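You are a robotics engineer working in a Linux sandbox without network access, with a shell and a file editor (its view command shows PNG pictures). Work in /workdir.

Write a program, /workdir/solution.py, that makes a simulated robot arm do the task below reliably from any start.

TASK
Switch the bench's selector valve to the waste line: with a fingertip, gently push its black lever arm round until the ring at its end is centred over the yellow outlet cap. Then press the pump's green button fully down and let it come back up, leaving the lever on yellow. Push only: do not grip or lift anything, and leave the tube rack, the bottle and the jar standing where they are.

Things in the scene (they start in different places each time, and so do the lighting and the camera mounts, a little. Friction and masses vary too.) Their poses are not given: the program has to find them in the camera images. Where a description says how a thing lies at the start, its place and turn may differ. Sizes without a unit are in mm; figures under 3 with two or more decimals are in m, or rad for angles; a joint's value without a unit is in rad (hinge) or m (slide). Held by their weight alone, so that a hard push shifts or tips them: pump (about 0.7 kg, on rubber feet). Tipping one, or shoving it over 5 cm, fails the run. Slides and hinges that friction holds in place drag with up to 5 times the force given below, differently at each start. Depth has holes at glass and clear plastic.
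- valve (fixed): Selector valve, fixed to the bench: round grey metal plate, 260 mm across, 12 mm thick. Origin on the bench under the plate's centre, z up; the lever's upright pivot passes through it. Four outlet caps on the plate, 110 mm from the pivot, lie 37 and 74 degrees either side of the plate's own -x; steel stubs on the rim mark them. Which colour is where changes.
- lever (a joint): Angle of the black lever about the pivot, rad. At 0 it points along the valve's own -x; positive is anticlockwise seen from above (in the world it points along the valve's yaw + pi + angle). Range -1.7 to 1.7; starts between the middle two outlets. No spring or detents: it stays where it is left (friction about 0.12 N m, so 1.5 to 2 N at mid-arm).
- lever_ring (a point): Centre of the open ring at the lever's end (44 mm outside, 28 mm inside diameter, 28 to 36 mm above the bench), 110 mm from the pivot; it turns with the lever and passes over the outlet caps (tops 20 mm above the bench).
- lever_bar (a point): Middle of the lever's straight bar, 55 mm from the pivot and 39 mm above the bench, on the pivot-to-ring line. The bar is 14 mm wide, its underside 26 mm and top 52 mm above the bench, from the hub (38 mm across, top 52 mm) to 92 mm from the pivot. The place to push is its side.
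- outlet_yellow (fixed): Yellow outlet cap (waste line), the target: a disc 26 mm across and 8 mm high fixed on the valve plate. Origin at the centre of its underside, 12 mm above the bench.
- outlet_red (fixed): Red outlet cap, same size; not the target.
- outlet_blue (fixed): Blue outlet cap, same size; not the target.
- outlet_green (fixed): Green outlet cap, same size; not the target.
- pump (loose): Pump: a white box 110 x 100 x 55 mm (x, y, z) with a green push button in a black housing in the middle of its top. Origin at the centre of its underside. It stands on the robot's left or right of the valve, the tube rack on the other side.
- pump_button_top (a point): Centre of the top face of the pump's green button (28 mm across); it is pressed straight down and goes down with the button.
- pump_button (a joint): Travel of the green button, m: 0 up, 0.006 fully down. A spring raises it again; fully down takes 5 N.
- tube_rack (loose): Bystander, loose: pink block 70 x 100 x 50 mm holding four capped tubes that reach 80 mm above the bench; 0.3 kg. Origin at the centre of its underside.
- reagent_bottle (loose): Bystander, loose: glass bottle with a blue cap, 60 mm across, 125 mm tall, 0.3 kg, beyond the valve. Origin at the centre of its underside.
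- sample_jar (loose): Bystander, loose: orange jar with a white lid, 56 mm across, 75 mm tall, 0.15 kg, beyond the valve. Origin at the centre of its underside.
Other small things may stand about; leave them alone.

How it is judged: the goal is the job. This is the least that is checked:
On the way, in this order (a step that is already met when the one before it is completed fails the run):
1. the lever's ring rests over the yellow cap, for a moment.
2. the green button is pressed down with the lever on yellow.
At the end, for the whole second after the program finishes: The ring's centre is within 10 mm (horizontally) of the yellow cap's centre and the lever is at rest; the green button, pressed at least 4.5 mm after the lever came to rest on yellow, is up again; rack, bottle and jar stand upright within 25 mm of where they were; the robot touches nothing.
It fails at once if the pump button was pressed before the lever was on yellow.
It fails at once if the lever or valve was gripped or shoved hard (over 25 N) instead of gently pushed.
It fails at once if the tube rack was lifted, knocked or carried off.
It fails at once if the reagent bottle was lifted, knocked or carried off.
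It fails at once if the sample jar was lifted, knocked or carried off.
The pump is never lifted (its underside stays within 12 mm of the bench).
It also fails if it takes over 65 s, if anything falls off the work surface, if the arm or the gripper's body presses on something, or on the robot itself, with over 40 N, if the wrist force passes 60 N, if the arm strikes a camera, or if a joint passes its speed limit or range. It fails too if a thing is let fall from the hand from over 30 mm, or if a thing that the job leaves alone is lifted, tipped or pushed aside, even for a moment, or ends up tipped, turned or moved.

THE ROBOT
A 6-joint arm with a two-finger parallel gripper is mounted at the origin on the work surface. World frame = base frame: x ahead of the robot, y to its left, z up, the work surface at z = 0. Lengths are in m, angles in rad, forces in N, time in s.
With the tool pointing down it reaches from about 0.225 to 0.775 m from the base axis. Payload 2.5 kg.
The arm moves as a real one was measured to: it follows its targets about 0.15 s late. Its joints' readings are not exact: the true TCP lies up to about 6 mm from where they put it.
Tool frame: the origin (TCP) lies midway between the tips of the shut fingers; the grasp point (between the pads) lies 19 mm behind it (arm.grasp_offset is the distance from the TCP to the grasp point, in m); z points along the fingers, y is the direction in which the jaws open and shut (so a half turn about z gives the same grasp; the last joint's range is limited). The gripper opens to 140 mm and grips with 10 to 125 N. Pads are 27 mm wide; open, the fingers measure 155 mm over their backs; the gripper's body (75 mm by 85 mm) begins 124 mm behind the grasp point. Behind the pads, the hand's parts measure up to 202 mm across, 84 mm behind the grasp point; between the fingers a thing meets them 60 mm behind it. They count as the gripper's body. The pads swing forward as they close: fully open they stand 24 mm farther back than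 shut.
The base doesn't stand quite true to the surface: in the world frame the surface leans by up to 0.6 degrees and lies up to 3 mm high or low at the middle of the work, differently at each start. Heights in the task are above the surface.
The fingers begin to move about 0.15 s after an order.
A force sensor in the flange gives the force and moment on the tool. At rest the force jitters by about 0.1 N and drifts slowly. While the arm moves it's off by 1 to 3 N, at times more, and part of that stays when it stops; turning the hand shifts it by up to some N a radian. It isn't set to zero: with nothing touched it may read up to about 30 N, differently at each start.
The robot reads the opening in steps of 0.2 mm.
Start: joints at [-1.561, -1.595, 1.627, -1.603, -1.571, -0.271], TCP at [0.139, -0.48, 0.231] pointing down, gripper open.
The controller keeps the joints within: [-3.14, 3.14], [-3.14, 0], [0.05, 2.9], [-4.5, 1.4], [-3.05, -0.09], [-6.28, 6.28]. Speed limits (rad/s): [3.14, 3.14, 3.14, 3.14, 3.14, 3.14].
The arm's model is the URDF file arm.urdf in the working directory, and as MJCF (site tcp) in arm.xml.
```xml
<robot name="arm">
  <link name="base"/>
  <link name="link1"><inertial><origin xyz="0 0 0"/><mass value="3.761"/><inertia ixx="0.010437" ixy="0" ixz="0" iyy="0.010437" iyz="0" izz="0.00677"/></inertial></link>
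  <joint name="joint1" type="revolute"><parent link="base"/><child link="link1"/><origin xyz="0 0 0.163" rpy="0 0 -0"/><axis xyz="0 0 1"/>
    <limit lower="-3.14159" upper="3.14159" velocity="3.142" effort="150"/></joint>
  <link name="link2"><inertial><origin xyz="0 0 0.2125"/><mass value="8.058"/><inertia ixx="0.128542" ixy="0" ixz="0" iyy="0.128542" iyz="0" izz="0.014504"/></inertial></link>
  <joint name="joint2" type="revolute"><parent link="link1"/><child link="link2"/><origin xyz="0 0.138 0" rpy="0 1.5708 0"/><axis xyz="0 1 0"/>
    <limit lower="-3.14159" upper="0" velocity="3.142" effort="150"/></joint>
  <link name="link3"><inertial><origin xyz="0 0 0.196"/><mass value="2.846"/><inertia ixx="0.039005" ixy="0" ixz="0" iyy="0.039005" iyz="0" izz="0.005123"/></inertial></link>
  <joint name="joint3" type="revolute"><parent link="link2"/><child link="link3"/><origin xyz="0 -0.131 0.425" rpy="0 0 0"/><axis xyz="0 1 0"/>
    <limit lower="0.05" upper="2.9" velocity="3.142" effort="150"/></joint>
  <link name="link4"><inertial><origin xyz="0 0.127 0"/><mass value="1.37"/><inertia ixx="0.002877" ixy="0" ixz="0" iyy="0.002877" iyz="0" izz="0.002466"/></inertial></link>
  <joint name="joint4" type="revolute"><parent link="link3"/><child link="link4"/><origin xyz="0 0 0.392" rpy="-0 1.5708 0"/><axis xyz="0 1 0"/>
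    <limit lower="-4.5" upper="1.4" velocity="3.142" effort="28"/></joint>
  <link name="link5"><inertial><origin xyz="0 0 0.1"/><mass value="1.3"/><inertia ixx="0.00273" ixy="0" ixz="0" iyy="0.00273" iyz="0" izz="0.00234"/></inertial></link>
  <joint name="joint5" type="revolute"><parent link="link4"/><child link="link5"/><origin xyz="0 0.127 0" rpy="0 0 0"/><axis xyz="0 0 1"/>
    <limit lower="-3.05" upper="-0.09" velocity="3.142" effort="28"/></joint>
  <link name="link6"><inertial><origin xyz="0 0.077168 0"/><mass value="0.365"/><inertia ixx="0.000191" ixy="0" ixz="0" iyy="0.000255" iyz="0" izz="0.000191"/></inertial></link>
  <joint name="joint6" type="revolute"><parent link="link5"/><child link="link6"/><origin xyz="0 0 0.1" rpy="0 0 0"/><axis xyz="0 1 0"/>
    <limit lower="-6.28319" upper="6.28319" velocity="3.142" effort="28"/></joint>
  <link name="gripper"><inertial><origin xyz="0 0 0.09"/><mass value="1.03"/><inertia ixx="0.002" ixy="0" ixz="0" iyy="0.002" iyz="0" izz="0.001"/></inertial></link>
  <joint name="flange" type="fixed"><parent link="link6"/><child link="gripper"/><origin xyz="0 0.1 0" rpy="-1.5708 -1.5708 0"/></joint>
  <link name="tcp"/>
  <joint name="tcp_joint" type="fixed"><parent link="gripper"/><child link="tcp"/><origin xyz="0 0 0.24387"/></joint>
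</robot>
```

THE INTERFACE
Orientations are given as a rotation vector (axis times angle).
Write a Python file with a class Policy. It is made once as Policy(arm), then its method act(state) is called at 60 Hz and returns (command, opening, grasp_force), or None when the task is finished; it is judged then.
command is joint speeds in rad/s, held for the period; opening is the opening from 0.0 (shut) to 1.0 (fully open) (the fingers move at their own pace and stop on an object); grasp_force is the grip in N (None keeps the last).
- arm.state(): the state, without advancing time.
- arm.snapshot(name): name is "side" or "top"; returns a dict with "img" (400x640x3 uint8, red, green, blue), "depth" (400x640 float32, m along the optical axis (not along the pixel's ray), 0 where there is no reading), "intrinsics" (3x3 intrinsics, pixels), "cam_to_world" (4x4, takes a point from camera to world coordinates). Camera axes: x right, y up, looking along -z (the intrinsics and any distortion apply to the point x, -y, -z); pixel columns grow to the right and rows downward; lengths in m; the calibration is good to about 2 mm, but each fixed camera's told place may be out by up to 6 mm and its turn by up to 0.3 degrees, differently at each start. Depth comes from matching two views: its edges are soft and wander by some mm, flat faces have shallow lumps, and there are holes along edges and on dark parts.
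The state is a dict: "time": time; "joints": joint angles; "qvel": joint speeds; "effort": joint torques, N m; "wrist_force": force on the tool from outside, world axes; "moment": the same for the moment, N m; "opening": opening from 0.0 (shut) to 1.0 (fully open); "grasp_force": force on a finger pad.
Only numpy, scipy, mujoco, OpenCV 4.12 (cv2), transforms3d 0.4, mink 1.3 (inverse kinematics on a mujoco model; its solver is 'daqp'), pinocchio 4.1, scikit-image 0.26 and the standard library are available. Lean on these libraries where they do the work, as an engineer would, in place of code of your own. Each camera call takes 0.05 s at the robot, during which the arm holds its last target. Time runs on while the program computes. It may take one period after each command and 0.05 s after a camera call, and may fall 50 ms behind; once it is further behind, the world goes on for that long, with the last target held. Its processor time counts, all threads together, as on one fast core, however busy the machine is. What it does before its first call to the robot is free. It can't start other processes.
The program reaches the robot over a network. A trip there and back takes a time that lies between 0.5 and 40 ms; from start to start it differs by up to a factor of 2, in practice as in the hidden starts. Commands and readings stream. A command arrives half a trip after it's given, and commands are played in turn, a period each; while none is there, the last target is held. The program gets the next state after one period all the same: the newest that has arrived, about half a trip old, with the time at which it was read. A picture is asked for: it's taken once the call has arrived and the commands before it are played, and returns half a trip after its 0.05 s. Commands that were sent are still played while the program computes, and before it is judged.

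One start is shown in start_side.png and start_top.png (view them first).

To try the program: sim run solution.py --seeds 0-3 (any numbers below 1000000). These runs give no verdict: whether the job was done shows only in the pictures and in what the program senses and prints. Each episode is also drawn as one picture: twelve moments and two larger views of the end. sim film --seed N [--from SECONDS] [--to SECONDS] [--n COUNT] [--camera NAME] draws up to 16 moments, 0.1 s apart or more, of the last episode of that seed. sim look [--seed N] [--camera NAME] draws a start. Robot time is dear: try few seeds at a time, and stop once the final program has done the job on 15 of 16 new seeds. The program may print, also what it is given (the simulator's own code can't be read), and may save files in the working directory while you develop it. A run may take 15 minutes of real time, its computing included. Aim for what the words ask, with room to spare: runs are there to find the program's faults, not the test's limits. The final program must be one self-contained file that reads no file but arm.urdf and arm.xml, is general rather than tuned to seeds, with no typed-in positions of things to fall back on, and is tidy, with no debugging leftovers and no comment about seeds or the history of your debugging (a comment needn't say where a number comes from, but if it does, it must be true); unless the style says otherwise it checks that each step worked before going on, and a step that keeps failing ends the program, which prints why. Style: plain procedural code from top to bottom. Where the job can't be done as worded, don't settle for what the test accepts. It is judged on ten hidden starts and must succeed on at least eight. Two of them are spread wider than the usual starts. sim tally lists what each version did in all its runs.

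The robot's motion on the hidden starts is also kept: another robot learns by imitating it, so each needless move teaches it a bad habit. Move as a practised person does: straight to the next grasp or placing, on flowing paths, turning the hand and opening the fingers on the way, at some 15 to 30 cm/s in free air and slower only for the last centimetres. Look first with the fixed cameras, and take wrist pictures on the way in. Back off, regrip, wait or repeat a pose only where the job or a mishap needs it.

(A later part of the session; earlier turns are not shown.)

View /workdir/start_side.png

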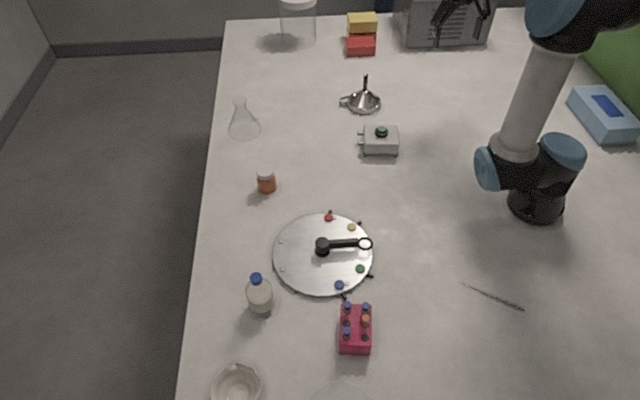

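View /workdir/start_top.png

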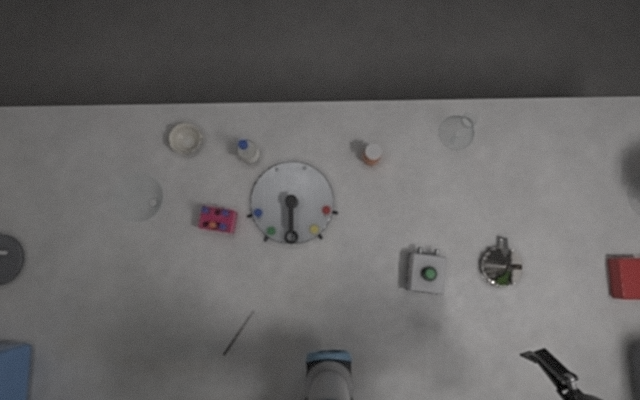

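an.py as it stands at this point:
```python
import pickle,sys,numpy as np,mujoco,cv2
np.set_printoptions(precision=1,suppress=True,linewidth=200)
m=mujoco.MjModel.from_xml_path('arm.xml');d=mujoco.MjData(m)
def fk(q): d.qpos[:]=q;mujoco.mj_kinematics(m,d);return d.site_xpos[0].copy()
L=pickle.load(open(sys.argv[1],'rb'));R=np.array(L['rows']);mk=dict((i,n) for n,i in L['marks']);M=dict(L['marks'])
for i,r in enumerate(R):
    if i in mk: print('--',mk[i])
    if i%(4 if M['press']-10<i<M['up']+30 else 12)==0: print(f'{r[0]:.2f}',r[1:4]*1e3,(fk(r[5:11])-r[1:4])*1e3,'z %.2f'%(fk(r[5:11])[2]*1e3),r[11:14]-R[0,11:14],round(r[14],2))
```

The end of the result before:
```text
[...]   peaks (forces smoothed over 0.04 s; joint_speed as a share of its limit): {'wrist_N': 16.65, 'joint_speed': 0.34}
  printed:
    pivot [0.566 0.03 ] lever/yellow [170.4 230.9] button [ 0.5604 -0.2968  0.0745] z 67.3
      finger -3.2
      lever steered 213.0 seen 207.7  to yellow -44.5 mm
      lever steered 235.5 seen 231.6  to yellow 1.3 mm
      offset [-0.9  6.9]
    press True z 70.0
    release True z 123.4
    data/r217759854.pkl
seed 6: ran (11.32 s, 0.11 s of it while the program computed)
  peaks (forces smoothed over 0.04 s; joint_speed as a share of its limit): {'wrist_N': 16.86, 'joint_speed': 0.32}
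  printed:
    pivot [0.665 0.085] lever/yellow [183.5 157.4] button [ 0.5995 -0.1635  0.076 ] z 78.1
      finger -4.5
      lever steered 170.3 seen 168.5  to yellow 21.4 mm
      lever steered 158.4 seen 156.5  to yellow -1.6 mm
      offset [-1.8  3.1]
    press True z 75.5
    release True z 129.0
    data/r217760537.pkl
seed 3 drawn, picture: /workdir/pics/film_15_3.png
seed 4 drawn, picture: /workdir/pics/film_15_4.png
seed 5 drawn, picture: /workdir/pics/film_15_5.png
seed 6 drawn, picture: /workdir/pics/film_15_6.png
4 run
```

```bash
cd /workdir; cat > an.py <<'E'
import pickle,sys,numpy as np
np.set_printoptions(precision=1,suppress=True,linewidth=200)
L=pickle.load(open(sys.argv[1],'rb'));R=np.array(L['rows']);mk=dict((i,n) for n,i in L['marks']);sh=[i for _,i,_ in L['shots']]
for i,r in enumerate(R[:-1]):
    if i in mk: print('--',mk[i])
    if i in sh: print('-- shot')
    if i%6==0 or any(0<=i-s<14 and i%2==0 for s in sh[2:]): j=max(i-1,0);print(f'{r[0]:.2f}',r[14:17]*1e3,'v %.0f'%(1e3*np.linalg.norm(R[i+1,14:17]-R[j,14:17])/(R[i+1,0]-R[j,0]+1e-9)),r[11:14])
E
python an.py data/r217759854.pkl
cat > ev.py <<'E'
import pickle,sys,numpy as np,cv2,solution as S
class A:
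    def __init__(s,r): s.r=r
    def snapshot(s,n): return s.r
rows=[]
for f in sys.argv[1:]:
    L=pickle.load(open(f,'rb'));R=np.array(L['rows'])
    sh=[s[2] for s in L['shots'] if s[0]=='side'];tp=[s[2] for s in L['shots'] if s[0]=='top']
    def crop(s,v,c):
        vv,uu=np.mgrid[:400,:640].astype('f4');u,w=[int(S.sample(v,a,c[None,:2],.04)[0]) for a in (uu,vv)]
        return cv2.resize(cv2.getRectSubPix(s['img'],(70,55),(u,w)),None,fx=5,fy=5,interpolation=cv2.INTER_CUBIC)[...,::-1]
    v=S.look(A(sh[0]),'side');p,h,y=S.find_valve(v,S.colour_maps(v));c=p+.085*S.unit(y)
    t=S.look(A(tp[0]),'top');pt,ht,yt=S.find_valve(t,S.colour_maps(t))
    l=S.find_lever(S.look(A(tp[-1]),'top',t['plane']),pt,yt,.3)
    m=[i for n,i in L['marks'] if n=='push'][0];e=[i for n,i in L['marks'] if n=='press'][0]
    print(f,'top check',l and round((l-yt)*110,1),'fly F',np.linalg.norm(R[:m,11:14],axis=1).max().round(1),'push F',np.linalg.norm(R[m:e,11:14],axis=1).max().round(1))
    rows.append(np.hstack([crop(sh[1],v,c),crop(sh[-2],v,c),crop(sh[-1],v,c),crop(tp[-1],t,pt+.085*S.unit(yt))]))
cv2.imwrite('z.png',np.vstack(rows))
E
python ev.py data/r2177{58591,60773,59854,60537}.pkl
```

View /workdir/z.png

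```text
-- fly
-- shot
0.00 [ 138.6 -480.4  231.2] v 0 [0. 0. 0.]
0.30 [ 138.8 -480.   231.2] v 15 [ 0.4 -0.4  0. ]
0.40 [ 140.3 -477.9  231.2] v 35 [ 0.6 -0.   0.1]
0.50 [ 143.4 -473.4  231.1] v 78 [ 0.4 -0.8 -0.7]
0.60 [ 149.3 -464.8  231.1] v 130 [ 1.  -1.1 -0.8]
0.70 [ 158.2 -452.1  231. ] v 180 [ 1.4 -0.3 -0. ]
0.80 [ 170.  -435.3  230.8] v 230 [ 0.4 -0.7 -0.8]
0.90 [ 184.3 -414.8  230.5] v 264 [ 0.7  0.1 -1.1]
1.00 [ 199.8 -392.5  229.9] v 275 [-1.  -2.2  1.6]
1.10 [ 215.6 -369.7  229. ] v 278 [-0.3 -3.1  1.6]
1.20 [ 231.5 -346.8  227.9] v 279 [-1.1 -2.2  1.4]
1.30 [ 247.4 -323.9  226.5] v 279 [-1.3 -2.6  0.2]
1.40 [ 263.2 -301.   224.9] v 278 [ 1.1 -2.9 -0.3]
1.50 [ 279.  -278.1  222.9] v 279 [ 0.2 -4.1 -0.3]
1.60 [ 294.8 -255.2  220.6] v 278 [-0.5 -3.2 -0.8]
1.70 [ 310.6 -232.3  217.9] v 278 [-1.7 -4.3 -0.5]
1.80 [ 326.4 -209.5  214.8] v 278 [-0.5 -6.7  0.3]
1.90 [ 342.1 -186.7  211.3] v 278 [-1.5 -6.2  0.1]
2.00 [ 357.8 -164.   207.2] v 278 [-1.8 -7.   1.4]
2.10 [ 373.4 -141.4  202.6] v 278 [-1.  -6.5  1.7]
2.20 [ 389.  -118.9  197.3] v 279 [-3.3 -7.6  0.5]
2.30 [404.4 -96.4 191.2] v 278 [-3.5 -8.9  0.5]
2.40 [419.8 -74.2 184.2] v 278 [ -4.2 -10.4   0.8]
2.50 [434.9 -52.2 176.1] v 279 [ -4.2 -10.1   1.1]
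2.60 [449.9 -30.6 166.7] v 278 [-3.4 -9.3  1.4]
2.70 [464.4  -9.5 155.6] v 278 [-4.5 -8.9  1.8]
2.80 [478.4  10.7 142.5] v 278 [-4.4 -9.3  1. ]
2.90 [491.4  29.7 126.8] v 277 [-4.9 -9.6  0.2]
3.00 [502.6  46.  108.7] v 254 [ -3.8 -10.4   1.2]
3.10 [510.6  58.1  90.3] v 212 [-5.7 -9.4  0.3]
3.20 [515.7  65.8  73.8] v 166 [ -4.6 -10.1   1.1]
3.30 [518.5  70.1  60.2] v 125 [-5.7 -9.5  2. ]
3.40 [519.9  72.3  49.6] v 93 [-5.6 -9.6  0.4]
3.50 [520.6  73.3  41.6] v 69 [ -6.2 -10.2  -0.4]
-- push
3.60 [520.9  73.7  36. ] v 43 [-0.4  0.3 -0. ]
3.70 [520.6  73.5  32.9] v 20 [ 0.   0.9 -0.1]
3.80 [519.1  71.8  31.9] v 37 [ 0.2  0.  -0.2]
3.90 [516.2  68.1  31.6] v 53 [-0.6  0.6 -1.2]
4.00 [513.1  63.5  31.5] v 58 [-1.1  0.1  0. ]
4.10 [510.2  58.4  31.5] v 59 [-2.7 -0.5  0.3]
4.20 [507.8  53.1  31.4] v 52 [-4.   0.4  0. ]
4.30 [505.7  47.9  31.3] v 59 [-7.   3.6  2.5]
4.40 [504.2  42.1  31.2] v 59 [-7.1  3.3  2.7]
4.50 [503.2  36.3  31. ] v 59 [-9.5  5.   1.3]
4.60 [502.9  30.3  30.9] v 59 [-10.8   4.3   0.9]
4.70 [503.1  24.6  30.8] v 54 [-11.8   4.5   0.1]
4.80 [503.7  19.8  30.7] v 43 [-13.8   5.3  -0.3]
4.90 [504.3  16.   30.7] v 33 [-13.9   6.2  -0.5]
5.00 [505.   13.3  30.6] v 25 [-14.5   6.1  -0.1]
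-- push
-- shot
5.08 [505.5  11.5  30.6] v 20 [-14.   6.  -0.]
5.12 [505.7  11.   30.6] v 14 [-13.9   5.8   0.1]
5.15 [505.8  10.6  30.6] v 15 [-13.9   5.4   0.5]
5.18 [506.   10.   30.6] v 22 [-14.5   5.3   0.7]
5.22 [506.3   9.2  30.6] v 31 [-14.8   5.6   0.8]
5.25 [506.7   8.1  30.6] v 39 [-14.9   6.1   0.7]
5.28 [507.2   6.8  30.6] v 46 [-15.3   6.1   0.2]
5.35 [508.6   3.8  30.5] v 51 [-15.4   6.7  -0.5]
5.45 [510.8  -0.6  30.5] v 45 [-16.6   6.8  -1.2]
5.55 [512.8  -4.   30.4] v 35 [-17.1   7.   -0.7]
5.65 [514.5  -6.6  30.4] v 27 [-18.2   7.9  -0.6]
5.75 [515.9  -8.4  30.4] v 18 [-17.4   7.8   0.3]
5.85 [516.7  -9.4  30.4] v 7 [-18.6   7.9   0.7]
-- fly
5.95 [516.9  -9.7  30.4] v 1 [-17.9   8.3  -0. ]
6.05 [516.7  -9.3  31.2] v 23 [-15.9   4.3  -1.2]
6.15 [514.8  -7.9  34.9] v 64 [-16.1   3.4  -1.2]
6.25 [512.1  -6.1  43. ] v 110 [-16.4   3.7  -1.7]
6.35 [510.   -4.6  56.2] v 158 [-16.4   3.9  -2. ]
6.45 [508.8  -3.7  74.3] v 204 [-16.1   3.5  -2.1]
6.55 [508.5  -3.4  95.4] v 207 [-16.5   3.1  -1.6]
-- fly
-- shot
6.65 [508.3  -3.2 114.6] v 157 [-15.4   2.6   0.1]
6.74 [508.4  -3.2 127.9] v 105 [-16.9   3.4   1.3]
6.78 [508.3  -3.2 131. ] v 85 [-17.    3.8   0.2]
6.81 [508.1  -3.4 133.7] v 85 [-16.4   4.   -0.3]
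6.84 [508.1  -4.  136.6] v 94 [-15.9   3.9  -1.6]
6.88 [508.3  -5.3 139.7] v 106 [-14.6   4.2  -1.8]
6.91 [508.7  -7.3 142.8] v 120 [-14.5   4.3  -1.5]
7.01 [510.8 -18.4 151.5] v 169 [-14.6   4.4  -0.9]
7.11 [514.1 -36.3 158.3] v 220 [-15.7   5.   -0. ]
7.21 [518.4 -59.7 163.2] v 260 [-15.4   5.6   0.9]
7.31 [523.1 -86.  165.8] v 274 [-16.5   4.2   0.6]
7.41 [ 528.  -113.1  166.5] v 278 [-16.8   2.9   0.7]
7.51 [ 532.8 -140.5  165.5] v 279 [-15.5   2.8   0.4]
7.61 [ 537.7 -167.9  162.8] v 279 [-16.9   3.4  -0. ]
7.71 [ 542.5 -195.   158.2] v 279 [-16.6   3.8   0. ]
7.81 [ 547.2 -221.7  151.6] v 279 [-15.5   3.9   0.3]
7.91 [ 551.6 -246.9  142.6] v 259 [-16.4   2.1   0.3]
8.01 [ 555.2 -268.   131.7] v 219 [-15.7   2.6  -0.1]
8.11 [ 557.8 -283.4  120.2] v 171 [-16.1   2.5   0.1]
8.21 [ 559.5 -293.4  109.2] v 129 [-16.4   3.1  -0.3]
8.31 [ 560.4 -299.1   99.7] v 96 [-15.6   3.3  -0.2]
8.41 [ 560.9 -301.9   91.9] v 71 [-15.8   3.   -0.9]
-- press
8.51 [ 561.1 -303.1   85.9] v 49 [-0.3  0.2  0.1]
8.61 [ 561.2 -303.5   82.1] v 29 [0.1 0.2 0.5]
8.71 [ 561.3 -303.6   79.8] v 20 [-0.6 -0.4  0.6]
8.81 [ 561.3 -303.7   77.8] v 18 [-0.6  0.2  0.9]
8.91 [ 561.3 -303.7   76. ] v 17 [-1.   0.3  1.6]
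9.01 [ 561.3 -303.7   74.5] v 14 [-0.8  1.   2.8]
9.11 [ 561.4 -303.7   73.3] v 9 [0.1 1.4 3.8]
9.21 [ 561.4 -303.7   72.6] v 7 [0.3 1.3 4.6]
9.31 [ 561.4 -303.7   71.9] v 7 [0.  1.5 5.3]
9.41 [ 561.4 -303.7   71.2] v 7 [-0.   1.7  5.4]
9.51 [ 561.4 -303.7   70.5] v 7 [-0.3  2.   5.8]
9.61 [ 561.5 -303.8   70.1] v 2 [ 0.2  3.8 11.3]
-- release
9.71 [ 561.5 -303.8   70. ] v 1 [ 1.   5.8 15.8]
9.81 [ 561.5 -303.8   70. ] v 3 [ 1.1  6.1 15.9]
9.91 [ 561.3 -303.7   71.3] v 35 [0.  2.2 5.4]
10.01 [ 561.2 -303.6   77.8] v 94 [-0.6  0.4  0.6]
10.11 [ 561.2 -303.7   89.9] v 143 [-0.4 -0.  -0.3]
10.21 [ 561.4 -303.8  104.8] v 147 [-0.5  0.3  0.2]
10.31 [ 561.5 -303.9  117.7] v 106 [-0.9  0.3 -0.2]
10.41 [ 561.5 -303.9  125.3] v 46 [-0.7  0.6  0.5]
data/r217758591.pkl top check -4.9 fly F 5.1 push F 11.0
data/r217760773.pkl top check 1.0 fly F 7.9 push F 12.7
data/r217759854.pkl top check 2.0 fly F 12.2 push F 20.4
data/r217760537.pkl top check -0.3 fly F 12.4 push F 9.0
```

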